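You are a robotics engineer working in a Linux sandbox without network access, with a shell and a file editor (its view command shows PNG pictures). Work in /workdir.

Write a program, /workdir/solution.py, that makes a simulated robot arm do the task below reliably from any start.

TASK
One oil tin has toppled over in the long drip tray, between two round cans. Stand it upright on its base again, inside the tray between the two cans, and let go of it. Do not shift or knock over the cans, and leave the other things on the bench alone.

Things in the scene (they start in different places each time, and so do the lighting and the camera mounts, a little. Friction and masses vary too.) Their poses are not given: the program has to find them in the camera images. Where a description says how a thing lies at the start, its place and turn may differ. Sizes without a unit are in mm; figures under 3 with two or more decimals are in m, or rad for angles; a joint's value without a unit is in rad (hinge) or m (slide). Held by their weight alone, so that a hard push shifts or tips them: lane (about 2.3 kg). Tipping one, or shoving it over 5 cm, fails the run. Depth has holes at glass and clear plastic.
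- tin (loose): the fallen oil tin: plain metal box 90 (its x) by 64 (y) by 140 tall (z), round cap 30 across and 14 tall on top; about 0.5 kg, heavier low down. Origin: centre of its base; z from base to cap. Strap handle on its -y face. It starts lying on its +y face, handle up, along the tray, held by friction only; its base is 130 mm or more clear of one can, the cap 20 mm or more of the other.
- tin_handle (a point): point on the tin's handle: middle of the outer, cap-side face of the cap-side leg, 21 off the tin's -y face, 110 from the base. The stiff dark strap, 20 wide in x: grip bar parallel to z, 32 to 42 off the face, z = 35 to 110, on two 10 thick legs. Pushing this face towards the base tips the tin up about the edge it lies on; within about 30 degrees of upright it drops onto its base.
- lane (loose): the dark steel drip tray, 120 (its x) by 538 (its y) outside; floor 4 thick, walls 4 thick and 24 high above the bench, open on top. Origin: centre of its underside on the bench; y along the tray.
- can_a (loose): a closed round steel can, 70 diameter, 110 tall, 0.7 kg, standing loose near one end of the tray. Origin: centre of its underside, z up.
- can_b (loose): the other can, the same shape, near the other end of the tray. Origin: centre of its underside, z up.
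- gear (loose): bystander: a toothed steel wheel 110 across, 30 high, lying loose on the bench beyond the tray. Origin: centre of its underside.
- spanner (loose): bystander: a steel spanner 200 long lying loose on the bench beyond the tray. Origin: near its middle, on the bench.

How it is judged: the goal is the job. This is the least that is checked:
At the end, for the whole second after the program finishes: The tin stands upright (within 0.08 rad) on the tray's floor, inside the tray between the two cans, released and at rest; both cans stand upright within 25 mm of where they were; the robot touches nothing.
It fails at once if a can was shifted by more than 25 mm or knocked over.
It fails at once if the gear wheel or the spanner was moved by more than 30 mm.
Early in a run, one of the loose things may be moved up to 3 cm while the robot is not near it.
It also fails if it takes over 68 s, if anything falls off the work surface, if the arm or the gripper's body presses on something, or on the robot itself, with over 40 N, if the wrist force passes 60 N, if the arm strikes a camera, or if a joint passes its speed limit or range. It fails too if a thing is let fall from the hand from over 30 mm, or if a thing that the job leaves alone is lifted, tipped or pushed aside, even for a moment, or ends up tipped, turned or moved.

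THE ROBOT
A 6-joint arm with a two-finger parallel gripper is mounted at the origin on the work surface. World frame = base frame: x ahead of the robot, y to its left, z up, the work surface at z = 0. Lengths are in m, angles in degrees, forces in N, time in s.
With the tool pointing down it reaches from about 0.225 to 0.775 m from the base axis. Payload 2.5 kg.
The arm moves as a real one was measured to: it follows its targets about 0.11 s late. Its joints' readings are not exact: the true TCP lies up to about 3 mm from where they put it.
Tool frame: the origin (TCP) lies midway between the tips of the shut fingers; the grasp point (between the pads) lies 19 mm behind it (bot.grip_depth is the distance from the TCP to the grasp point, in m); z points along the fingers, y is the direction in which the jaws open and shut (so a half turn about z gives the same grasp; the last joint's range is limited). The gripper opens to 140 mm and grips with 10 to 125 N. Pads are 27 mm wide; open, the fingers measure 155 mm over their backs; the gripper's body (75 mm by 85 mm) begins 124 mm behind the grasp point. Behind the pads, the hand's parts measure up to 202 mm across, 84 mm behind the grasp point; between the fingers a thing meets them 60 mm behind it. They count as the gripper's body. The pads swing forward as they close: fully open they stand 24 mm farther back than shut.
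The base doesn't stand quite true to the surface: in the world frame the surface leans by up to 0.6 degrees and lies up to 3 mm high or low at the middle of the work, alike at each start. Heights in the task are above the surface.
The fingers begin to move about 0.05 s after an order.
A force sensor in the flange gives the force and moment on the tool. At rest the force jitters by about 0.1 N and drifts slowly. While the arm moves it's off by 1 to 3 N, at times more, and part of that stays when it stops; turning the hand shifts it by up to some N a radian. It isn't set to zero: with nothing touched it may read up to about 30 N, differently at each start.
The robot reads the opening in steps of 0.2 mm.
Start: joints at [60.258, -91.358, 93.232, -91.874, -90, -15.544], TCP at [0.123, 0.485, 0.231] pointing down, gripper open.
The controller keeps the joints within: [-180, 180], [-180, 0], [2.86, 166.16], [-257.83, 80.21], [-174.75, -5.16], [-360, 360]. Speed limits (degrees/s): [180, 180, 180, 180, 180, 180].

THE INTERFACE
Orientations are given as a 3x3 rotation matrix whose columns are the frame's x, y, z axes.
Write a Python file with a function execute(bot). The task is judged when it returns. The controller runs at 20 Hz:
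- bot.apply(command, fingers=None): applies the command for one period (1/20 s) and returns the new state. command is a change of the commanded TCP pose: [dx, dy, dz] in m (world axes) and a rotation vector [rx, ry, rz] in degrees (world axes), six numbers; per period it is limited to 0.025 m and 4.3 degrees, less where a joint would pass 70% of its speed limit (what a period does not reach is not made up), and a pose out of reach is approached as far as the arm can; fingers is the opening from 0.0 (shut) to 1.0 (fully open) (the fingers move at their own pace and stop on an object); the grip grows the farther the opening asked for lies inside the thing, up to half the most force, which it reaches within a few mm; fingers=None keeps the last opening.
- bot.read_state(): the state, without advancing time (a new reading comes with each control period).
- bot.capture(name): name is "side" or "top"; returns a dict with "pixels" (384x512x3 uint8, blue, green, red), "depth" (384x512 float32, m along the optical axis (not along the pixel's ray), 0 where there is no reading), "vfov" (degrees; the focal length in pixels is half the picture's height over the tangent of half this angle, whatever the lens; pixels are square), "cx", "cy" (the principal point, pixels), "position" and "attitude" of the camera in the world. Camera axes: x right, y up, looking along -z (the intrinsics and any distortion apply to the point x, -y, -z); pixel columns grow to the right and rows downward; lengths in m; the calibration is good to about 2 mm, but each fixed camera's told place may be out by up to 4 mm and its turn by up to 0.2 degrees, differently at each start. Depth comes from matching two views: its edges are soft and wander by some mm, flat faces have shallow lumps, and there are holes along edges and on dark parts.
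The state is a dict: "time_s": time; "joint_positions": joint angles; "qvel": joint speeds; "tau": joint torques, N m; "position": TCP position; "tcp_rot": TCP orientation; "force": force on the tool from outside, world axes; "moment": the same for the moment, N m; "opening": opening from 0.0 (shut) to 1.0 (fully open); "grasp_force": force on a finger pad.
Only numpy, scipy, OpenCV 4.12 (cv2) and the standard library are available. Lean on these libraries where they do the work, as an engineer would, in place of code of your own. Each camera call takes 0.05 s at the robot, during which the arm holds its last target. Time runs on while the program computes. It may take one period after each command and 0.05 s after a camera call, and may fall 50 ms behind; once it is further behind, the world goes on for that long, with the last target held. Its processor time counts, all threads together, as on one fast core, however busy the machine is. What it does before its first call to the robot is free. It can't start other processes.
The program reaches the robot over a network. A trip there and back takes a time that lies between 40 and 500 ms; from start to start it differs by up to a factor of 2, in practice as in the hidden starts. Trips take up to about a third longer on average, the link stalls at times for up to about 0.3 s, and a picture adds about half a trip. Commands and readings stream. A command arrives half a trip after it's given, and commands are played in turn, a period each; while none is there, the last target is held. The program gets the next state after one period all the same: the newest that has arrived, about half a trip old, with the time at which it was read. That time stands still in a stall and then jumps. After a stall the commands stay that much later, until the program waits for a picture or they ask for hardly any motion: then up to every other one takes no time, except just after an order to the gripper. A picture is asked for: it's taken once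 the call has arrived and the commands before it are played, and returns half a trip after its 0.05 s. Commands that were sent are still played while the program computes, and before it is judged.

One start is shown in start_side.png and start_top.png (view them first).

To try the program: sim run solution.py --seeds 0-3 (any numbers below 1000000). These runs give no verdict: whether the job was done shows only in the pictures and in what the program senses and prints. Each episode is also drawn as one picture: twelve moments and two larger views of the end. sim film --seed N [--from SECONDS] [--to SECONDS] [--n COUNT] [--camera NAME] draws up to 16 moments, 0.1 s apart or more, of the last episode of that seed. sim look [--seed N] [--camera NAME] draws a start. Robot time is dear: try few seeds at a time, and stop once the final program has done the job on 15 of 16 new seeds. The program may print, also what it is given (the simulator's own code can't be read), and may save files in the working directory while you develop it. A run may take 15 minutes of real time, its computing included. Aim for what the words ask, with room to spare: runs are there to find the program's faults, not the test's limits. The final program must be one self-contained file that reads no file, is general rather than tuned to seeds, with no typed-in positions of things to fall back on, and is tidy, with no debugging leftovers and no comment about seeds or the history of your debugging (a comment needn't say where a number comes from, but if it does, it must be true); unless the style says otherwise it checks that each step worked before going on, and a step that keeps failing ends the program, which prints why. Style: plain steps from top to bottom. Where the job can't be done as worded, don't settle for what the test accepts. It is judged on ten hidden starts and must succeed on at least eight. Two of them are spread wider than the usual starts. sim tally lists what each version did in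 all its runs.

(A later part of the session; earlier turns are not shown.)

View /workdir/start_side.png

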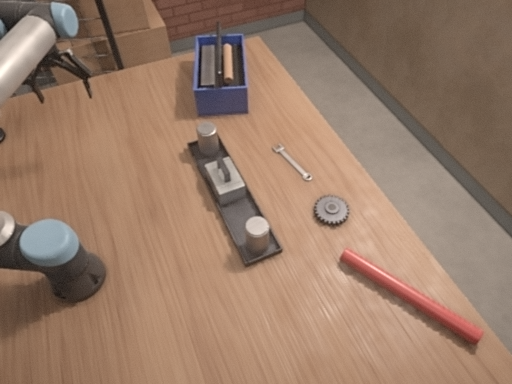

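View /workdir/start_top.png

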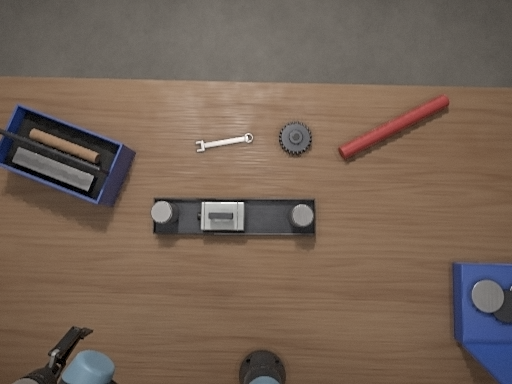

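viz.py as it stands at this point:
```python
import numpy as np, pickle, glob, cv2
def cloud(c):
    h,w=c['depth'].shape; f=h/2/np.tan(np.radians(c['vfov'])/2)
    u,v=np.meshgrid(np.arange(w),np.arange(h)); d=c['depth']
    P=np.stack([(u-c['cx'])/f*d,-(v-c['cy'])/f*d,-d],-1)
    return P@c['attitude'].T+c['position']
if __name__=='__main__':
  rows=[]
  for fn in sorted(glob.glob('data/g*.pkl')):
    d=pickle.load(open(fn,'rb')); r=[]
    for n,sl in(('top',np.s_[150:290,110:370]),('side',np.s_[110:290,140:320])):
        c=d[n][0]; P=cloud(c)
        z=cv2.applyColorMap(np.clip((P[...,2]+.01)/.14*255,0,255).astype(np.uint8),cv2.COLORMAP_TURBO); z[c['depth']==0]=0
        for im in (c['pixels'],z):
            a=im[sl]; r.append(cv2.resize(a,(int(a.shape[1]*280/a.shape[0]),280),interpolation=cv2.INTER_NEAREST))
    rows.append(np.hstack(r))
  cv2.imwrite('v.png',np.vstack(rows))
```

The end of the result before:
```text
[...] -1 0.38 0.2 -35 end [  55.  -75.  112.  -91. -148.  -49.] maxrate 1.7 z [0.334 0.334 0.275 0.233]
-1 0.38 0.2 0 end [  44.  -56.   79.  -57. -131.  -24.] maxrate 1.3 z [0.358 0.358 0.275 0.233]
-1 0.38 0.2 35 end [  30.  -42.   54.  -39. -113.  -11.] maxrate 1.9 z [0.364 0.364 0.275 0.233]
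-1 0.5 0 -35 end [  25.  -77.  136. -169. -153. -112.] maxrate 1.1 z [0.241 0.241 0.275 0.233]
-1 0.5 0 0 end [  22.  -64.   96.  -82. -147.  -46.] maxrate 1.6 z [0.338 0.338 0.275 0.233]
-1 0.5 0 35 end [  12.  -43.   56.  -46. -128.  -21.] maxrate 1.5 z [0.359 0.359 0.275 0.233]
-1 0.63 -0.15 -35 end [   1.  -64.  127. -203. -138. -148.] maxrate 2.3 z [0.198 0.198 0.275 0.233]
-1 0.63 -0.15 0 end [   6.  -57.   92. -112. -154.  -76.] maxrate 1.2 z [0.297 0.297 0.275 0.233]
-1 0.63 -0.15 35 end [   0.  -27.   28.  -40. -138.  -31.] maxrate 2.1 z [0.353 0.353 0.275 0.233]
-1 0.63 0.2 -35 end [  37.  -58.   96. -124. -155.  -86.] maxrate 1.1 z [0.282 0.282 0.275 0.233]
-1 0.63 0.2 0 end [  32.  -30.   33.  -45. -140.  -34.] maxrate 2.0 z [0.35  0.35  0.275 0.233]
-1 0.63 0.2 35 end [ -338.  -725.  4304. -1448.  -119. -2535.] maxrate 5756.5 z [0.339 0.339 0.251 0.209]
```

```bash
cd /workdir; cat > solution.py <<'E'
"""Stand the fallen oil tin upright in the drip tray.

The hand grips the tin across its width, leaning towards the cap, lifts it just
clear of the tray, turns it a quarter turn, and sets it down by feel.
Lengths are in m, angles in rad, forces in N; a "height" is above the bench.
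"""
from types import SimpleNamespace

import cv2
import numpy as np
from scipy import ndimage, optimize
from scipy.spatial.transform import Rotation

# The things.
TIN_WIDTH, TIN_DEPTH, TIN_TALL = 0.090, 0.064, 0.140
CAP_TALL, HANDLE_OFF = 0.014, 0.042
CAN_RADIUS, CAN_TALL = 0.035, 0.110
TRAY_FLOOR, TRAY_WALL_OFFSET = 0.004, 0.058     # the walls' middles, from the centre line

# The robot.
PERIOD = 0.05
FULL_OPENING = 0.140

# The plan.
GRIP_FROM_BASE = 0.098      # grasp point, along the tin
GRIP_FROM_FLOOR = 0.045     # grasp point above the floor: the fingertips stay above the walls
STANDOFF = 0.115            # the hand comes in and leaves along its own axis, this far
LIFT = 0.040                # the tin is carried this far above the floor
PLACE_OFFSET = 0.055        # from midway between the cans, away from the can the hand leans over
TOUCH_FORCE = 6.0

UP = np.array([0.0, 0.0, 1.0])


class StepFailed(Exception):
    """A step did not work; the message says why."""


# ---------------------------------------------------------------- seeing

def point_cloud(picture):
    """World point of every pixel; NaN where there is no depth."""
    depth = np.where(picture["depth"] > 0, picture["depth"], np.nan)
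    rows, cols = np.indices(depth.shape)
    focal = depth.shape[0] / 2 / np.tan(np.radians(picture["vfov"]) / 2)
    rays = np.dstack([(cols - picture["cx"]) / focal, (picture["cy"] - rows) / focal,
                      -np.ones(depth.shape)])
    return (rays * depth[..., None]) @ np.transpose(picture["attitude"]) + picture["position"]


def bench_plane(cloud):
    """Coefficients (a, b, c) of the bench, z = a x + b y + c, within the arm's reach."""
    points = cloud[::3, ::3].reshape(-1, 3)
    points = points[(np.abs(points[:, 2]) < 0.025) & (np.hypot(*points[:, :2].T) < 0.8)]
    if len(points) < 500:
        raise StepFailed("the bench is not in view")
    terms = np.column_stack([points[:, :2], np.ones(len(points))])
    near = np.ones(len(points), bool)
    for band in (0.010, 0.006, 0.005, 0.005):
        plane = np.linalg.lstsq(terms[near], points[near, 2], rcond=None)[0]
        near = np.abs(points[:, 2] - terms @ plane) < band
    return plane


def height_map(picture):
    """For every pixel, its place (x, y) and its height; small depth holes are filled."""
    depth = picture["depth"].astype(np.float32)
    cloud = point_cloud({**picture, "depth": np.where(depth > 0, depth, cv2.medianBlur(depth, 5))})
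    plane = bench_plane(cloud)
    return cloud[..., :2], cloud[..., 2] - cloud[..., :2] @ plane[:2] - plane[2]


def flat_patches(xy, mask):
    """The sizeable connected patches of a mask, each with its bounding rectangle."""
    mask = ndimage.binary_opening(mask, np.ones((3, 3)))
    labels, _ = ndimage.label(mask)
    patches = []
    for label in np.flatnonzero(np.bincount(labels.ravel()) > 80):
        if label == 0:
            continue
        points = xy[labels == label]
        centre, sides, degrees = cv2.minAreaRect(points.astype(np.float32))
        angle = np.radians(degrees + (90 if sides[1] > sides[0] else 0))
        patches.append(SimpleNamespace(
            centre=np.array(centre), mean=points.mean(axis=0), pixels=labels == label,
            long=max(sides), short=min(sides), axis=np.array([np.cos(angle), np.sin(angle)])))
    return patches


def has_size(patch, long, short):
    return abs(patch.long - long) < 0.018 and abs(patch.short - short) < 0.018


def left_of(direction):
    return np.array([-direction[1], direction[0]])


def find_can_tops(xy, height):
    patches = flat_patches(xy, np.abs(height - TRAY_FLOOR - CAN_TALL) < 0.014)
    return [p.centre for p in patches if has_size(p, 2 * CAN_RADIUS, 2 * CAN_RADIUS)]


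def find_lying_tin(xy, height):
    """Centre of the lying tin's body, and its direction from base to cap."""
    face = TRAY_FLOOR + TIN_DEPTH
    patches = flat_patches(xy, (height > face - 0.010) & (height < face + HANDLE_OFF + 0.015))
    tins = [p for p in patches if has_size(p, TIN_TALL, TIN_WIDTH)
            and abs(np.median(height[p.pixels]) - face) < 0.008]
    if len(tins) != 1:
        raise StepFailed(f"{len(tins)} things look like the lying tin")
    tin = tins[0]

    # The cap stands out beyond the middle of one end.
    along = (xy - tin.centre) @ tin.axis
    across = np.abs((xy - tin.centre) @ left_of(tin.axis))
    cap_scores = []
    for sign in (1, -1):
        beyond = np.abs(sign * along - (TIN_TALL + CAP_TALL) / 2 - 0.002) < CAP_TALL / 2
        raised = beyond & (height > 0.038) & (height < face)
        cap_scores.append(np.sum(raised & (across < 0.015))
                          - np.sum(raised & (np.abs(across - 0.0325) < 0.0075)))
    return tin.centre, tin.axis * (1 if cap_scores[0] > cap_scores[1] else -1)


def find_cans(xy, height, tin_centre, tin_axis):
    """The cans in line with the tin: the one beyond its cap, then the one beyond its base."""
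    cans = []
    for sign in (1, -1):
        offsets = [top - tin_centre for top in find_can_tops(xy, height)]
        offsets = [o for o in offsets
                   if 0 < sign * o @ tin_axis < 0.42 and abs(o @ left_of(tin_axis)) < 0.09]
        if not offsets:
            raise StepFailed("a can is not in view")
        cans.append(tin_centre + min(offsets, key=np.linalg.norm))
    return cans


def find_tray_line(xy, height, cans):
    """The tray's centre line, from its long walls: the point midway between the cans,
    and the direction towards the first can."""
    middle = (cans[0] + cans[1]) / 2
    axis = (cans[0] - cans[1]) / np.linalg.norm(cans[0] - cans[1])
    smooth = cv2.medianBlur(np.nan_to_num(height).astype(np.float32), 3)
    rim = (smooth > 0.007) & ~ndimage.binary_dilation(smooth > 0.028, iterations=3)
    along, across = (xy[rim] - middle) @ axis, (xy[rim] - middle) @ left_of(axis)
    on_wall = (np.abs(along) < 0.23) & (np.abs(np.abs(across) - TRAY_WALL_OFFSET) < 0.028)
    along, across = along[on_wall], across[on_wall]

    def misfit(line):
        return np.abs(across - line[0] - line[1] * along) - TRAY_WALL_OFFSET

    line = np.zeros(2)
    for scale in (0.010, 0.003):
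        line = optimize.least_squares(misfit, line, loss="cauchy", f_scale=scale).x
    if np.sum(np.abs(misfit(line)) < 0.006) < 100:
        raise StepFailed("the tray's walls are not in view")
    direction = axis + line[1] * left_of(axis)
    return middle + line[0] * left_of(axis), direction / np.linalg.norm(direction)


def survey(bot):
    """Find the tin, the cans and the tray. Places are 3D, on the tray's floor."""
    pictures = {name: bot.capture(name) for name in ("top", "side")}
    xy, height = height_map(pictures["top"])
    tin_centre, tin_axis = find_lying_tin(xy, height)
    cans = find_cans(xy, height, tin_centre, tin_axis)
    tray_middle, tray_axis = find_tray_line(xy, height, cans)
    plane = np.mean([bench_plane(point_cloud(p)) for p in pictures.values()], axis=0)

    def on_floor(place):
        return np.append(place, plane @ np.append(place, 1) + TRAY_FLOOR)

    return SimpleNamespace(
        pictures=pictures, cans=cans,
        tin_base=on_floor(tin_centre - TIN_TALL / 2 * tin_axis), tin_axis=np.append(tin_axis, 0),
        cap_gap=(cans[0] - tin_centre) @ tin_axis - TIN_TALL / 2 - CAP_TALL - CAN_RADIUS,
        spot=on_floor(tray_middle + PLACE_OFFSET * tray_axis), tray_axis=np.append(tray_axis, 0))


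def scene_has_changed(bot, scene):
    """Has anything in the tray moved since the survey? A thing that moves uncovers what lay
    behind it, whereas the arm coming into view only makes depths nearer."""
    for name, before in scene.pictures.items():
        offset = point_cloud(before) - scene.spot
        in_tray = ((np.abs(offset @ scene.tray_axis) < 0.35) & (offset[..., 2] < 0.13)
                   & (np.abs(offset @ np.cross(UP, scene.tray_axis)) < 0.07))
        uncovered = in_tray & (bot.capture(name)["depth"] - before["depth"] > 0.020)
        if ndimage.binary_opening(uncovered, np.ones((2, 2))).sum() > 30:
            return True
    return False


def find_standing_tin(bot, near, lift):
    """Centre (x, y) of the upright tin's top, and how far its base is above the tray's floor.
    It is looked for close to the place `near`, about `lift` above the floor."""
    xy, height = height_map(bot.capture("top"))
    top = TRAY_FLOOR + TIN_TALL
    close = (np.linalg.norm(xy - near[:2], axis=2) < 0.075) & (np.abs(height - top - lift) < 0.025)
    if close.sum() < 200:
        raise StepFailed("the tin's top is not where an upright tin's would be")
    level = np.median(height[close])
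    for patch in flat_patches(xy, close & (height > level - 0.010)):
        if has_size(patch, TIN_WIDTH, TIN_DEPTH):
            rim = patch.pixels & (np.linalg.norm(xy - patch.centre, axis=2) > 0.022)
            return patch.centre, np.median(height[rim]) - top
    raise StepFailed("the tin's top does not look level")


def tried(step, *args):
    """Run a step that only looks; one bad picture gets a second and a third chance."""
    for _ in range(2):
        try:
            return step(*args)
        except StepFailed as why:
            print(f"Looking again: {why}.")
    return step(*args)


# ---------------------------------------------------------------- moving

class Arm:
    """Keeps track of the commanded TCP pose and moves it smoothly."""

    def __init__(self, bot):
        self.bot = bot
        self.state = bot.read_state()
        self.position = np.array(self.state["position"])
        self.rotation = Rotation.from_matrix(self.state["tcp_rot"])

    def command(self, position, rotation, fingers=None):
        turn = (rotation * self.rotation.inv()).as_rotvec(degrees=True)
        self.state = self.bot.apply(np.concatenate([position - self.position, turn]), fingers)
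        self.position, self.rotation = position, rotation

    def hold(self, fingers=None):
        self.command(self.position, self.rotation, fingers)

    def settle(self):
        """Wait until the readings show the arm at rest at the commanded pose."""
        for _ in range(50):
            self.hold()
            turn = Rotation.from_matrix(self.state["tcp_rot"]) * self.rotation.inv()
            if (np.linalg.norm(self.state["position"] - self.position) < 0.0015
                    and turn.magnitude() < 0.01 and np.abs(self.state["qvel"]).max() < 0.5):
                return
        raise StepFailed("the arm did not reach its target")

    def move(self, position, rotation=None, speed=0.15, about=np.zeros(3)):
        """Ease to a pose; the point `about`, fixed in the tool frame, travels straight."""
        rotation = self.rotation if rotation is None else rotation
        first_rotation = self.rotation
        turn = (rotation * first_rotation.inv()).as_rotvec()
        start = self.position + first_rotation.apply(about)
        travel = position + rotation.apply(about) - start
        seconds = max(np.linalg.norm(travel) / speed, np.linalg.norm(turn) / 0.4, 0.5)
        for phase in np.linspace(0, np.pi, int(seconds / PERIOD) + 1)[1:]:
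            share = (1 - np.cos(phase)) / 2
            now = Rotation.from_rotvec(share * turn) * first_rotation
            self.command(start + share * travel - now.apply(about), now)

    def gap(self):
        return self.state["opening"] * FULL_OPENING

    def set_fingers(self, gap):
        """Ease the fingers towards a gap, wait until they stop, and return the gap reached."""
        for step in np.linspace(self.gap(), gap, int(abs(gap - self.gap()) / 0.0025) + 2):
            self.hold(np.clip(step / FULL_OPENING, 0, 1))
        ordered = self.state["time_s"]
        while self.state["time_s"] < ordered + 1.0:
            self.hold()
        return self.gap()

    def mean_force(self):
        forces = []
        for _ in range(5):
            self.hold()
            forces.append(self.state["force"])
        return np.mean(forces, axis=0)


def hand_rotation(axis, lean, like):
    """The hand leaning from the vertical towards `axis`, its jaws across it. Of the two
    ways round, the one whose jaw axis is nearer that of the rotation `like`."""
    z = -np.cos(lean) * UP - np.sin(lean) * axis
    y = np.cross(axis, UP)
    if y @ like.apply([0, 1, 0]) < 0:
        y = -y
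    return Rotation.from_matrix(np.column_stack([np.cross(y, z), y, z]))


# ---------------------------------------------------------------- the steps

def hover_over_tin(bot, arm):
    """Survey the tray and bring the hand over the tin; start over if things moved meanwhile."""
    lookout = arm.position, arm.rotation
    for _ in range(3):
        scene = tried(survey, bot)
        # The hand leans less when the can beyond the cap is close.
        scene.lean = np.radians(np.interp(scene.cap_gap, [0.0, 0.05], [20, 32]))
        rotation = hand_rotation(scene.tin_axis, scene.lean, arm.rotation)
        grip = scene.tin_base + GRIP_FROM_BASE * scene.tin_axis + GRIP_FROM_FLOOR * UP
        scene.grasp = grip + rotation.apply([0, 0, bot.grip_depth])
        hover = scene.grasp - rotation.apply([0, 0, STANDOFF])
        arm.move(np.append(hover[:2], max(hover[2], lookout[0][2])), rotation, speed=0.20)
        arm.move(hover)
        arm.settle()
        if not scene_has_changed(bot, scene):
            return scene
        print("Something in the tray has moved; surveying it again.")
        arm.move(np.append(hover[:2], max(hover[2], lookout[0][2])))
        arm.move(*lookout, speed=0.25)
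    raise StepFailed("the things in the tray keep moving")


def grip_tin(arm, scene):
    free = arm.mean_force()
    arm.move(scene.grasp, speed=0.07)
    arm.settle()
    if np.linalg.norm(arm.state["force"] - free) > 12:
        arm.move(scene.grasp - arm.rotation.apply([0, 0, STANDOFF]))
        raise StepFailed("the hand met something on its way down to the tin")
    gap = arm.set_fingers(TIN_WIDTH - 0.020)
    if abs(gap - TIN_WIDTH) > 0.008:
        raise StepFailed(f"the fingers stopped at {gap * 1000:.0f} mm, not on the tin")


def turn_tin_upright(arm, scene):
    """Lift the tin, turn it about its base's lower edge and carry it to above the spot."""
    edge = arm.rotation.inv().apply(scene.tin_base - arm.position)
    arm.move(arm.position + LIFT * UP - 0.005 * scene.tin_axis, speed=0.05)
    upright = hand_rotation(scene.tray_axis, scene.lean - np.pi / 2, arm.rotation)
    edge_place = arm.position + arm.rotation.apply(edge)
    arm.move(edge_place - upright.apply(edge), upright, about=edge)
    edge_place = scene.spot + LIFT * UP + TIN_DEPTH / 2 * scene.tray_axis
    arm.move(edge_place - upright.apply(edge), speed=0.10)
    arm.settle()
    if abs(arm.gap() - TIN_WIDTH) > 0.008:
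        raise StepFailed("the tin is no longer between the fingers")


def set_tin_down(bot, arm, scene):
    """Centre the tin over the tray by sight, then creep down until the floor carries it."""
    centre, lift = tried(find_standing_tin, bot, scene.spot, LIFT)
    arm.move(arm.position + np.append(scene.spot[:2] - centre, 0), speed=0.03)
    arm.move(arm.position - (lift - 0.006) * UP, speed=0.025)
    arm.settle()
    free = arm.mean_force()
    lowest = arm.position[2] - 0.016
    while arm.state["force"][2] - free[2] < TOUCH_FORCE:
        if arm.position[2] < lowest:
            raise StepFailed("the tin did not meet the tray's floor")
        arm.command(arm.position - 0.002 * PERIOD * UP, arm.rotation)
    # The readings come late, so go back to where the touch was felt.
    arm.command(np.append(arm.position[:2], arm.state["position"][2]), arm.rotation)
    arm.settle()


def let_go(arm):
    if arm.set_fingers(FULL_OPENING) < TIN_WIDTH + 0.030:
        raise StepFailed("the fingers did not open")
    arm.move(arm.position - arm.rotation.apply([0, 0, STANDOFF]) + 0.02 * UP, speed=0.10)
    arm.settle()


def check_result(bot, scene):
    centre, lift = tried(find_standing_tin, bot, scene.spot, 0.0)
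    aside = (centre - scene.spot[:2]) @ left_of(scene.tray_axis)
    if abs(lift) > 0.008 or abs(aside) > 0.014:
        raise StepFailed("the tin does not stand on the tray's floor")
    print(f"The tin stands in the tray, {abs(aside) * 1000:.0f} mm off its centre line.")


def execute(bot):
    arm = Arm(bot)
    try:
        scene = hover_over_tin(bot, arm)
        grip_tin(arm, scene)
        turn_tin_upright(arm, scene)
        set_tin_down(bot, arm, scene)
        let_go(arm)
        check_result(bot, scene)
    except StepFailed as why:
        print(f"Stopped: {why}.")
E
cat > off.py <<'E'
import pickle,glob,time,numpy as np,re
src=open('solution.py').read().replace("    return tin.centre, tin.axis *","    print('   cap',cap_scores,np.round([tin.long,tin.short],4),np.round(tin.centre-tin.mean,4))\n    return tin.centre, tin.axis *").replace("    direction = axis +","    print('   line',line,np.sum(np.abs(misfit(line)) < 0.006),len(along))\n    direction = axis +").replace("        if ndimage.binary_opening(unc","        print('   unc',name,uncovered.sum(),ndimage.binary_opening(uncovered, np.ones((2, 2))).sum())\n        if ndimage.binary_opening(unc")
S={};exec(src,S)
np.set_printoptions(precision=4,suppress=True,linewidth=170)
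class B:
    def __init__(s,d,i):s.d=d;s.i=i
    def capture(s,n):return s.d[n][s.i]
for fn in sorted(glob.glob('data/g*.pkl')):
    d=pickle.load(open(fn,'rb'));print(fn)
    for i in range(2):
        t=time.process_time();sc=S['survey'](B(d,i));t=time.process_time()-t
        print(sc.tin_base,'yaw',np.degrees(np.arctan2(sc.tin_axis[1],sc.tin_axis[0])).round(1),np.degrees(np.arctan2(sc.tray_axis[1],sc.tray_axis[0])).round(1),'gap',round(sc.cap_gap,4),sc.spot,'lat',round((sc.tin_base+.07*sc.tin_axis-sc.spot)@np.cross([0,0,1],sc.tray_axis),4),'cans',np.linalg.norm(sc.cans[0]-sc.cans[1]).round(3),round(t,2))
    S['scene_has_changed'](B(d,2),sc)
E
OMP_NUM_THREADS=1 python off.py
```

```text
data/g0_455797.pkl
   cap [np.int64(23), np.int64(-1)] [0.1418 0.0886] [0.0015 0.0012]
   line [-0.0066  0.0194] 603 635
[0.5467 0.0197 0.0049] yaw 67.4 70.2 gap 0.04 [0.5702 0.0839 0.0052] lat -0.0031 cans 0.432 0.07
   cap [np.int64(21), np.int64(0)] [0.1368 0.0891] [0.0015 0.0019]
   line [-0.005   0.0064] 605 669
[0.5479 0.0197 0.0049] yaw 68.8 70.2 gap 0.0374 [0.5692 0.082  0.0052] lat -0.0028 cans 0.431 0.06
   unc top 2 0
   unc side 39 4
data/g1_470109.pkl
   cap [np.int64(17), np.int64(0)] [0.1353 0.0838] [0.0009 0.0008]
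   line [ 0.0011 -0.0135] 557 600
[0.523  0.0085 0.0012] yaw 91.4 94.0 gap 0.05 [0.5239 0.0835 0.0013] lat 0.003 cans 0.439 0.06
   cap [np.int64(24), np.int64(0)] [0.1384 0.0922] [-0.     -0.0005]
   line [ 0.002  -0.0185] 511 542
[0.5233 0.0072 0.0013] yaw 93.3 93.9 gap 0.0523 [0.5239 0.0839 0.0014] lat 0.0051 cans 0.44 0.06
   unc top 7 0
   unc side 21 0
data/g2_446272.pkl
   cap [np.int64(14), np.int64(0)] [0.1376 0.0888] [0.0013 0.0031]
   line [-0.0031 -0.005 ] 565 611
[0.5516 0.1784 0.0018] yaw 110.7 111.8 gap 0.0492 [0.5274 0.2474 0.0022] lat 0.0018 cans 0.44 0.06
   cap [np.int64(11), np.int64(0)] [0.1402 0.0883] [0.0006 0.0021]
   line [-0.0025 -0.0008] 581 615
[0.5513 0.1787 0.0018] yaw 110.9 111.8 gap 0.0517 [0.5269 0.2487 0.0023] lat 0.0022 cans 0.443 0.05
   unc top 11 0
   unc side 25 14
data/g3_462133.pkl
   cap [np.int64(26), np.int64(0)] [0.1412 0.0908] [0.0022 0.0012]
   line [0.0032 0.0178] 586 638
[ 0.5933 -0.0599  0.0014] yaw 68.5 66.6 gap 0.0256 [ 0.6135 -0.0027  0.0017] lat -0.0018 cans 0.419 0.06
   cap [np.int64(23), np.int64(4)] [0.1378 0.089 ] [0.0029 0.0013]
   line [0.0028 0.0133] 587 624
[ 0.5924 -0.059   0.0015] yaw 67.6 66.5 gap 0.0261 [ 0.6135 -0.0028  0.0017] lat -0.0016 cans 0.42 0.05
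   unc top 9 0
   unc side 6 0
data/g4_448415.pkl
   cap [np.int64(26), np.int64(-1)] [0.1409 0.0879] [0.0033 0.001 ]
   line [ 0.0025 -0.0279] 577 654
[0.6574 0.004  0.    ] yaw 69.3 69.5 gap 0.052 [0.6825 0.0798 0.0004] lat -0.0033 cans 0.433 0.06
   cap [np.int64(23), np.int64(-4)] [0.1458 0.0894] [0.003  0.0012]
   line [ 0.0023 -0.0274] 599 671
[0.6584 0.0049 0.0001] yaw 69.9 69.6 gap 0.051 [0.6827 0.0791 0.0005] lat -0.0027 cans 0.434 0.05
   unc top 7 0
   unc side 7 0
data/g5_456977.pkl
   cap [np.int64(19), np.int64(-3)] [0.1407 0.0873] [0.0018 0.0009]
   line [-0.0059  0.0201] 589 622
[0.5373 0.0521 0.0008] yaw 76.7 79.4 gap 0.0537 [0.558  0.1325 0.0012] lat 0.0023 cans 0.43 0.06
   cap [np.int64(21), np.int64(-1)] [0.1401 0.0854] [0.0005 0.0017]
   line [-0.0066  0.0224] 563 589
[0.5372 0.0514 0.0008] yaw 77.7 79.5 gap 0.0555 [0.5585 0.1346 0.0012] lat 0.0036 cans 0.428 0.05
   unc top 10 0
   unc side 16 6
```

```bash
cd /workdir; rm pics/*; for s in $(seq 100 135); do sim look --seed $s --camera top >/dev/null; done; python - <<'E'
import cv2,glob,numpy as np
fs=sorted(glob.glob('pics/look_*.png'),key=lambda f:int(f.split('_')[1][:-4]));print(len(fs),cv2.imread(fs[0]).shape)
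ims=[cv2.resize(cv2.imread(f),(512,384))[60:384,40:440] for f in fs]
ims=[cv2.resize(i,None,fx=.75,fy=.75,interpolation=cv2.INTER_AREA) for i in ims]
cv2.imwrite('v.png',np.vstack([np.hstack(ims[i:i+6]) for i in range(0,36,6)]))
E
```

View /workdir/v.png

```text
36 (384, 512, 3)
```

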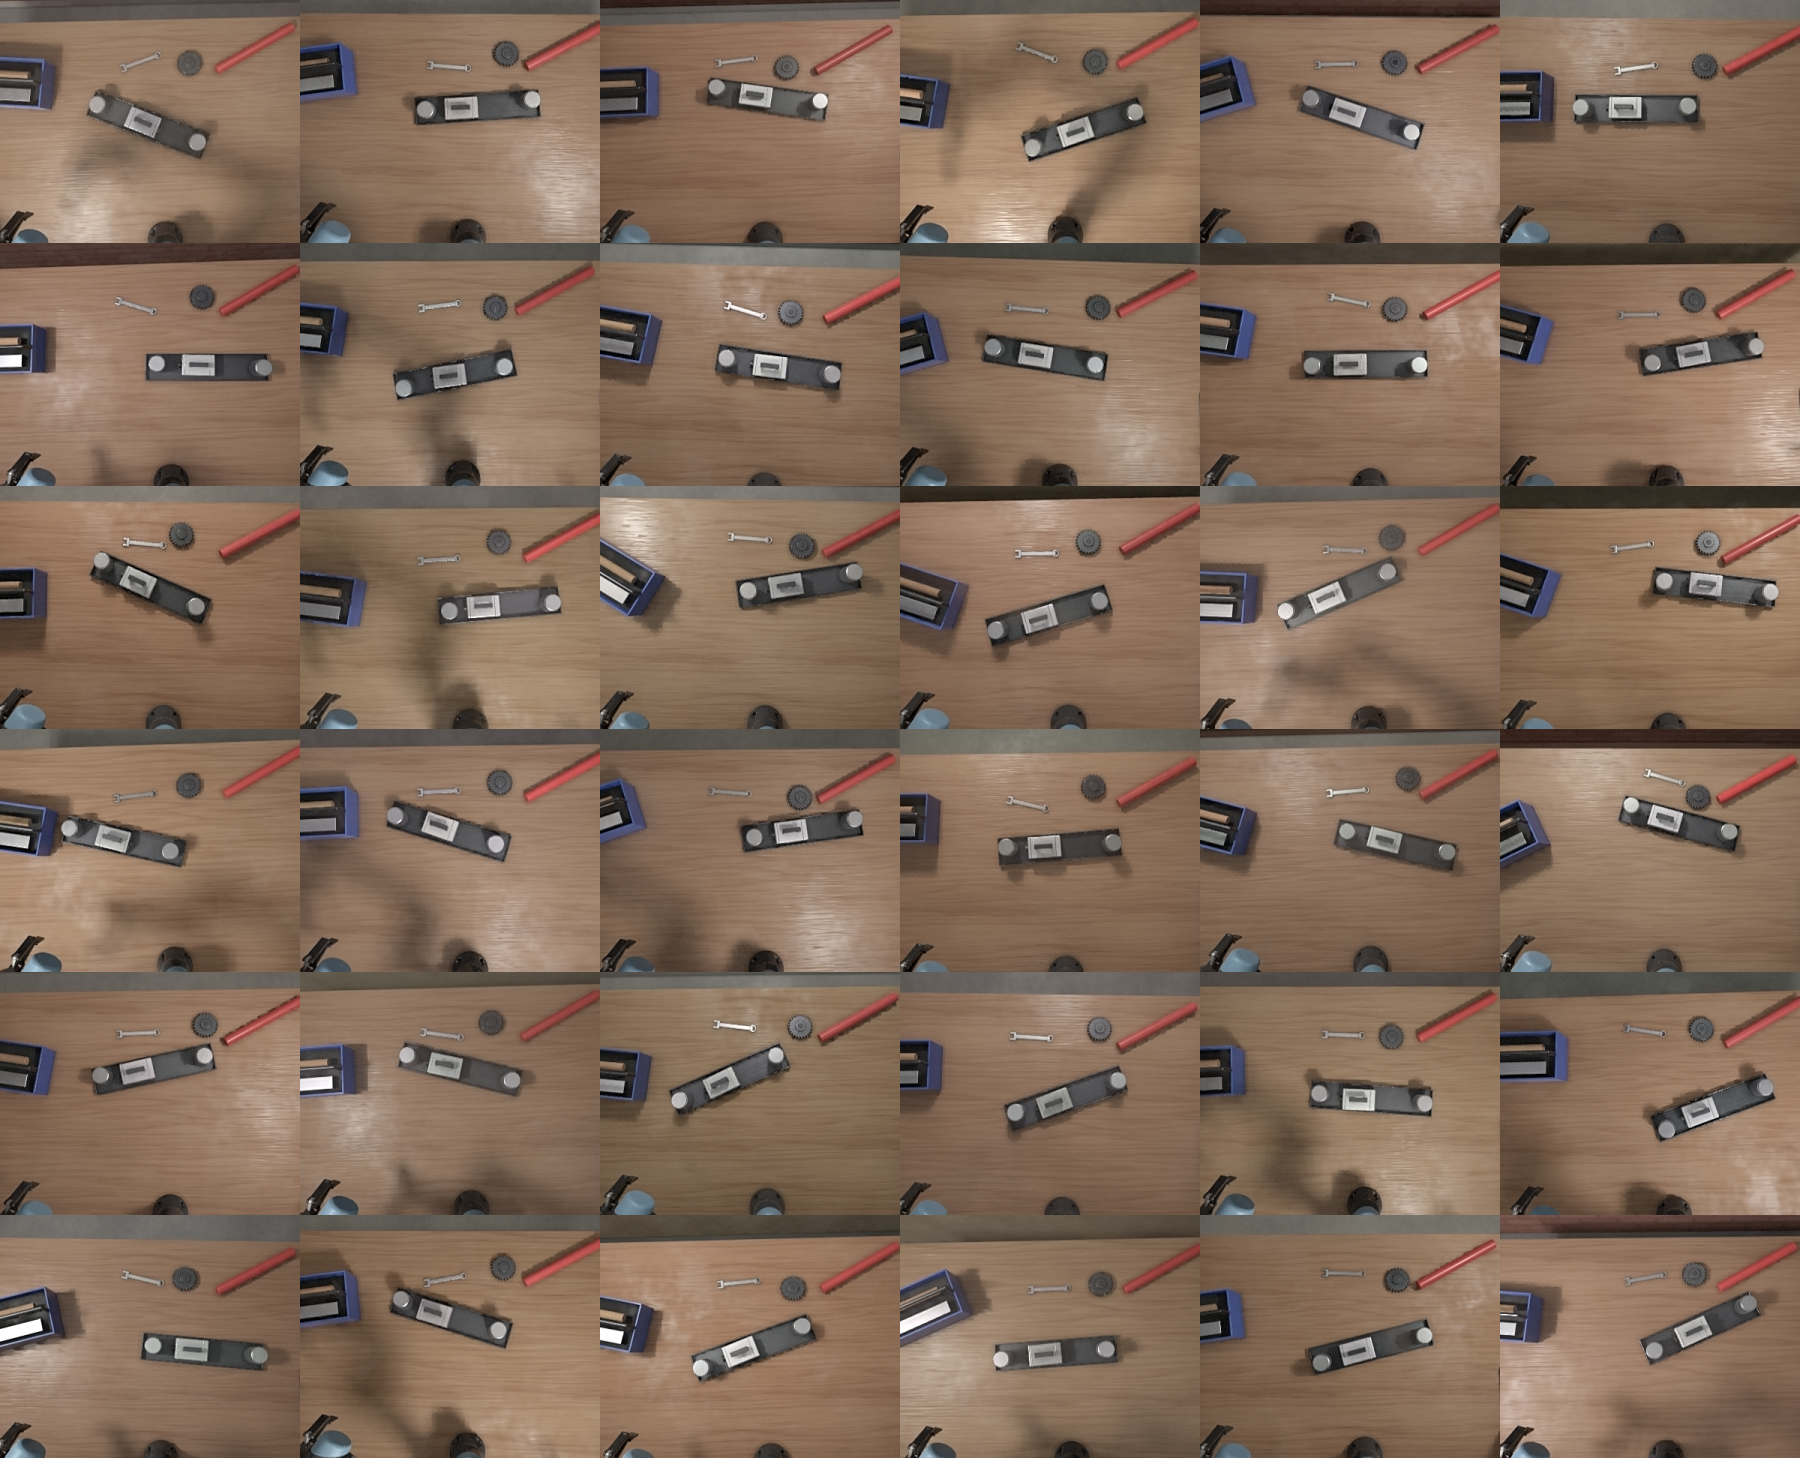

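```bash
cd /workdir; cat > reach.py <<'E'
import numpy as np
UP=np.array([0,0,1.])
def arm(tcp,z):
    W=tcp-.3434*z; r=np.hypot(*W[:2]); q1=np.arctan2(W[1],W[0])-np.arcsin(min(1,.1333/r))
    n=np.array([-np.sin(q1),np.cos(q1),0]); c=np.cross(z,n); s=np.linalg.norm(c)
    J=W-.1333*n-.0997*c/s
    return np.linalg.norm(J-.1625*UP),J[2],s
if __name__=='__main__':
  print(arm(np.array([.1226,.4847,.2312]),-UP), np.sqrt(.425**2+.3922**2+2*.425*.3922*np.cos(np.radians(93.23))))
  rng=np.random.default_rng(0)
  for name,X,Y,A in(('usual',(.48,.67),.2,25),('wide',(.45,.70),.26,33)):
    res=[]
    for _ in range(1500):
        c=np.array([rng.uniform(*X),rng.uniform(-Y,Y),0]);az=np.radians(90+rng.uniform(-A,A));s=np.array([np.cos(az),np.sin(az),0])
        if c[0]+.27*abs(s[0])>.79: continue
        t=np.cross(UP,s)
        def ok(g,dirn,lean):
            z=-np.cos(lean)*UP-np.sin(lean)*dirn
            return all(.25<(a:=arm(g+.019*z+h*UP,z))[0]<.805 and a[1]>.12 and a[2]>.25 for h in(0,.07))
        L=np.radians([0,10,15,20,25,30,35])
        G=[ok(c+.08*s+.049*UP,s,l) for l in L]
        P=[ok(c+.042*s+.102*UP,-s,np.pi/2-l) for l in L]
        P2=[ok(c+.085*s+.102*UP,-s,np.pi/2-l) for l in L]
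        Q=[ok(c+.013*t+.102*UP,t,np.pi/2-l) for l in L]
        res.append([G,P,P2,Q])
    r=np.array(res);print(name);print(r.mean(0).round(3))
    G,P,P2,Q=r.transpose(1,0,2)
    print('along',(G&P)[:,3:6].any(1).mean(),(G&P2)[:,3:6].any(1).mean(),'either',(G&(P2|Q))[:,3:6].any(1).mean(),'15',(G&(P2|Q))[:,2:6].any(1).mean(),'across',(G&Q)[:,3:6].any(1).mean())
E
python reach.py
```

```text
(np.float64(0.5620303802042282), np.float64(0.5746), np.float64(1.0)) 0.5618383641968618
usual
[[1.    1.    1.    1.    1.    0.999 0.997]
 [0.892 0.923 0.977 0.983 0.989 0.994 0.998]
 [0.871 0.911 0.995 0.997 0.998 1.    1.   ]
 [0.001 0.001 0.029 0.271 0.388 0.418 0.48 ]]
along 0.994 1.0 either 1.0 15 1.0 across 0.4206666666666667
wide
[[1.    1.    1.    0.999 0.998 0.992 0.982]
 [0.797 0.848 0.942 0.954 0.965 0.972 0.981]
 [0.797 0.84  0.964 0.977 0.989 0.993 0.996]
 [0.021 0.024 0.074 0.374 0.506 0.521 0.565]]
along 0.9709219858156029 0.9921985815602837 either 0.999290780141844 15 1.0 across 0.5269503546099291
```

```bash
cd /workdir; python - <<'E'
s=open('solution.py').read()
def rep(a,b):
    global s
    assert s.count(a)==1,a
    s=s.replace(a,b)
rep("STANDOFF = 0.115            # the hand comes in and leaves along its own axis, this far","HOVER = 0.125               # the hand comes down, and later rises, this far")
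rep("PLACE_OFFSET = 0.055        # from midway between the cans, away from the can the hand leans over","PLACE_CLEARANCE = 0.060     # from the standing tin to one can; the hand reaches over the other")
rep("""    def on_floor(place):""","""    spot = tray_middle + tray_axis * ((cans[0] - tray_middle) @ tray_axis
                                      - CAN_RADIUS - PLACE_CLEARANCE - TIN_DEPTH / 2)

    def on_floor(place):""")
rep("for p in pictures.values()], axis=0)\n\n    spot","for p in pictures.values()], axis=0)\n    spot")
rep("spot=on_floor(tray_middle + PLACE_OFFSET * tray_axis)","spot=on_floor(spot)")
rep("(np.abs(offset @ scene.tray_axis) < 0.35)","(np.abs(offset @ scene.tray_axis) < 0.38)")
rep("        self.rotation = Rotation.from_matrix(self.state[\"tcp_rot\"])\n","        self.rotation = Rotation.from_matrix(self.state[\"tcp_rot\"])\n        self.lookout = self.position, self.rotation     # the start pose hides nothing from view\n")
rep("    lookout = arm.position, arm.rotation\n","")
rep("[0.0, 0.05], [20, 32]","[0.0, 0.035], [20, 30]")
rep("""        hover = scene.grasp - rotation.apply([0, 0, STANDOFF])
        arm.move(np.append(hover[:2], max(hover[2], lookout[0][2])), rotation, speed=0.20)
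        arm.move(hover)
""","""        arm.move(scene.grasp + HOVER * UP, rotation, speed=0.20)
""")
rep("""        arm.move(np.append(hover[:2], max(hover[2], lookout[0][2])))
        arm.move(*lookout, speed=0.25)
""","""        arm.move(*arm.lookout, speed=0.20)
""")
rep("arm.move(scene.grasp - arm.rotation.apply([0, 0, STANDOFF]))","arm.move(scene.grasp + HOVER * UP)")
rep("""    upright = hand_rotation(scene.tray_axis, scene.lean - np.pi / 2, arm.rotation)
    edge_place = arm.position + arm.rotation.apply(edge)
    arm.move(edge_place - upright.apply(edge), upright, about=edge)
    edge_place = scene.spot + LIFT * UP + TIN_DEPTH / 2 * scene.tray_axis
    arm.move(edge_place - upright.apply(edge), speed=0.10)
""","""    # First on the spot, until the cap is higher than the can beyond it.
    raised = hand_rotation(scene.tray_axis, scene.lean - np.radians(35), arm.rotation)
    edge_place = arm.position + arm.rotation.apply(edge)
    arm.move(edge_place - raised.apply(edge), raised, about=edge)
    upright = hand_rotation(scene.tray_axis, scene.lean - np.pi / 2, arm.rotation)
    edge_place = scene.spot + LIFT * UP + TIN_DEPTH / 2 * scene.tray_axis
    arm.move(edge_place - upright.apply(edge), upright, about=edge)
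""")
rep("""    arm.move(arm.position - arm.rotation.apply([0, 0, STANDOFF]) + 0.02 * UP, speed=0.10)
""","""    arm.move(arm.position + HOVER * UP, speed=0.10)
    arm.move(*arm.lookout, speed=0.20)
""")
open('solution.py','w').write(s)
E
cat > wrap.py <<'E'

_execute=execute
class _Log:
    def __init__(s,b): s.b=b;s.grip_depth=b.grip_depth;s.st=[];s.pics=[];s.marks=[]
    def read_state(s): return s.b.read_state()
    def apply(s,c,f=None):
        r=s.b.apply(c,f);s.st.append((np.array(c),f,r));return r
    def capture(s,n):
        p=s.b.capture(n);s.pics.append((n,len(s.st),p));return p
def execute(bot):
    import pickle
    L=_Log(bot);G=globals()
    for n in 'hover_over_tin grip_tin turn_tin_upright set_tin_down let_go check_result find_standing_tin survey'.split():
        def w(f=G[n],n=n):
            def g(*a):
                i=len(L.st);r=f(*a);L.marks.append((n,i,len(L.st)))
                x=r
                if n=='survey': x=(r.tin_base.round(4),r.tray_axis.round(2),round(r.cap_gap,3),r.spot.round(4))
                print(n,round(bot.read_state()['time_s'],1),x if n in('survey','find_standing_tin') else '');return r
            return g
        G[n]=w()
    try:_execute(L)
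    finally:
        k=int(L.pics[0][2]['position'][0]*1e6);print('log',k)
        pickle.dump(dict(st=L.st,pics=L.pics,marks=L.marks),open('data/r%d.pkl'%k,'wb'))
E
cat solution.py wrap.py > dev.py; sim run dev.py --seeds 0
```

```text
seed 0: ran (30.64 s)
  peaks (forces smoothed over 0.04 s; joint_speed as a share of its limit): {'wrist_N': 11.49, 'joint_speed': 0.41}
  printed:
    survey 0.6 (array([ 0.5933, -0.0599,  0.0014]), array([0.4 , 0.92, 0.  ]), np.float64(0.026), array([0.6243, 0.0223, 0.0018]))
    hover_over_tin 5.3 
    grip_tin 10.1 
    turn_tin_upright 15.2 
    find_standing_tin 15.6 (array([0.62743783, 0.02082738]), np.float64(0.034576150570987396))
    set_tin_down 21.5 
    let_go 28.9 
    find_standing_tin 29.2 (array([0.62266052, 0.02353867]), np.float64(-0.001049918066658162))
    The tin stands in the tray, 2 mm off its centre line.
    check_result 29.2 
    log 462133
seed 0 drawn, picture: /workdir/pics/film_7_0.png
1 run
```

View /workdir/pics/film_7_0.png

```bash
cd /workdir; cat > plot.py <<'E'
import pickle,sys,numpy as np,cv2
S={};exec(open('solution.py').read(),S)
rows=[]
for k in sys.argv[1:]:
    d=pickle.load(open('data/r%s.pkl'%k,'rb'));st=d['st']
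    F=np.array([s[2]['force'] for s in st]);F-=F[0];P=np.array([s[2]['position'] for s in st]);O=np.array([s[2]['opening'] for s in st]);Gf=np.array([s[2]['grasp_force'] for s in st])
    im=np.full((300,900,3),255,np.uint8);x=np.arange(len(st))*900/len(st)
    for v in range(-20,21,5):cv2.line(im,(0,150-v*7),(900,150-v*7),(225,)*3)
    for n,i,j in d['marks']:cv2.line(im,(int(i*900/len(st)),0),(int(i*900/len(st)),300),(150,)*3)
    for y,c in((150-F[:,0]*7,(0,0,255)),(150-F[:,1]*7,(0,160,0)),(150-F[:,2]*7,(255,0,0)),(300-P[:,2]*1000,(0,0,0)),(300-O*280,(200,0,200)),(300-Gf,(0,160,255))):
        cv2.polylines(im,[np.c_[x,y].astype(np.int32)],False,c)
    r=[im]
    tops=[p for n,i,p in d['pics'] if n=='top']
    for p in tops[-2:]:
        xy,h=S['height_map'](p)
        v,u=np.unravel_index(np.nanargmin(np.linalg.norm(xy-P[[m[1] for m in d['marks'] if m[0]=='let_go'][0],:2],axis=2)+abs(h-.16)),h.shape)
        z=cv2.applyColorMap(np.clip(np.nan_to_num(h)/.25*255,0,255).astype(np.uint8),cv2.COLORMAP_TURBO)
        if len(r)==1:r.append(cv2.resize(p['pixels'][v-37:v+38,u-37:u+38],(300,300),interpolation=cv2.INTER_CUBIC))
        r.append(cv2.resize(z[v-37:v+38,u-37:u+38],(300,300),interpolation=cv2.INTER_NEAREST))
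    rows.append(np.hstack(r))
    if len(sys.argv)==2:
      i,j=[m[1:] for m in d['marks'] if m[0]=='set_tin_down'][0]
      for t in range(j-45,j+25,2):print(st[t][2]['time_s'],P[t,2].round(5),F[t].round(1),O[t].round(3),round(Gf[t],1))
cv2.imwrite('v.png',np.vstack(rows))
E
python plot.py 462133
```

View /workdir/v.png

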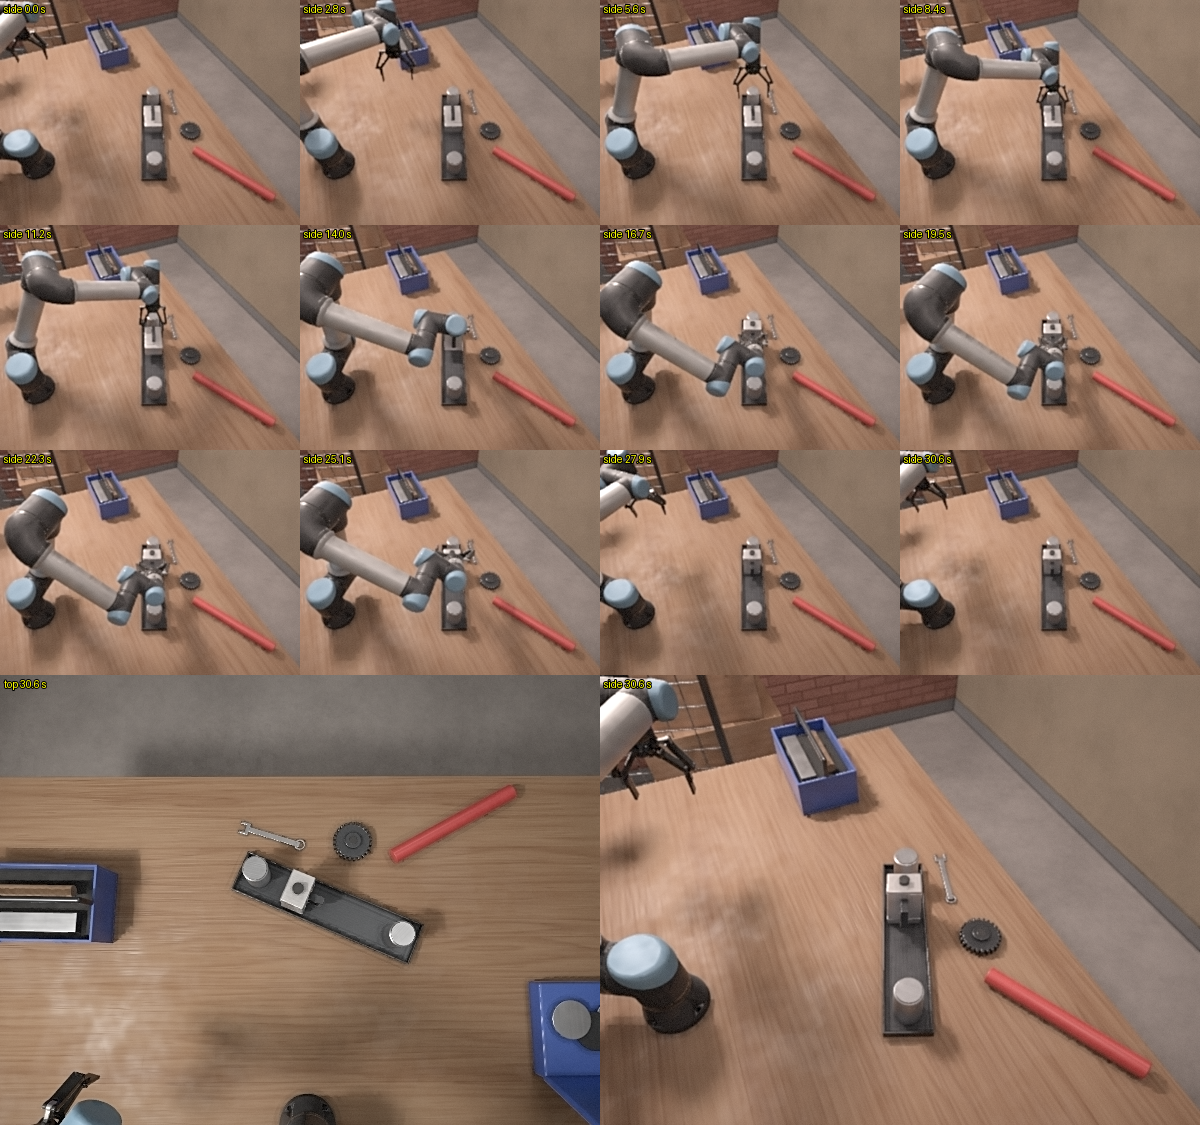

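```text
19.325 0.0996 [-0.3 -4.9  3.5] 0.631 67.1
19.4083 0.09946 [-0.5 -5.1  3.7] 0.631 67.1
19.5333 0.09922 [-0.2 -4.9  3.6] 0.631 67.1
19.6333 0.09903 [ 0.2 -4.4  3.9] 0.631 67.1
19.6833 0.09893 [-0.1 -4.6  4. ] 0.631 67.1
19.825 0.09861 [-0.3 -4.8  4. ] 0.631 67.1
19.9083 0.09841 [-0.1 -4.7  4. ] 0.631 67.1
20.0167 0.0982 [-0.2 -4.4  4.1] 0.631 67.1
20.1167 0.098 [-0.4 -4.3  4.4] 0.631 67.1
20.2083 0.09782 [-0.2 -4.2  4.1] 0.631 67.1
20.3083 0.09762 [-0.3 -4.2  4.2] 0.631 67.1
20.4333 0.09737 [ 0.3 -4.9  4.1] 0.631 67.1
20.5083 0.09723 [ 0.3 -4.6  3.9] 0.631 67.1
20.6167 0.09701 [ 0.3 -4.6  3.9] 0.631 67.1
20.6917 0.09687 [ 0.6 -4.7  4.3] 0.631 67.1
20.8333 0.09658 [ 0.1 -4.8  4.7] 0.631 67.1
20.9333 0.09639 [ 0.  -4.7  3.7] 0.631 67.1
21.025 0.09621 [-0.1 -4.3  4.1] 0.631 67.1
21.1 0.0961 [-0.2 -4.4  4.4] 0.631 67.1
21.175 0.09595 [-0.4 -4.6  4.4] 0.631 67.1
21.3333 0.09575 [-1.5 -4.9  7.3] 0.631 67.3
21.425 0.09569 [-3.2 -4.9  9.8] 0.631 67.5
21.525 0.09564 [-5.4 -5.  12.7] 0.631 67.7
21.6333 0.09558 [-8.3 -6.1 16.7] 0.631 67.9
21.675 0.09558 [-9.2 -6.2 17.6] 0.631 68.0
21.825 0.09564 [-5.5 -5.2 13. ] 0.631 67.7
21.9167 0.09553 [-0.4 -4.5 10. ] 0.659 0.0
22.0083 0.09567 [-0.4 -4.2  9.9] 0.69 0.0
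22.1167 0.0957 [-0.4 -4.4  9.8] 0.73 0.0
22.15 0.0957 [-0.9 -4.   9.6] 0.735 0.0
22.15 0.0957 [-0.9 -4.   9.6] 0.735 0.0
22.4333 0.0957 [-0.2 -4.   9.9] 0.806 0.0
22.5333 0.09569 [-0.4 -4.2  9.6] 0.822 0.0
22.6333 0.0957 [-0.4 -4.3  9.4] 0.857 0.0
22.725 0.09571 [-0.6 -4.5  9.3] 0.89 0.0
```

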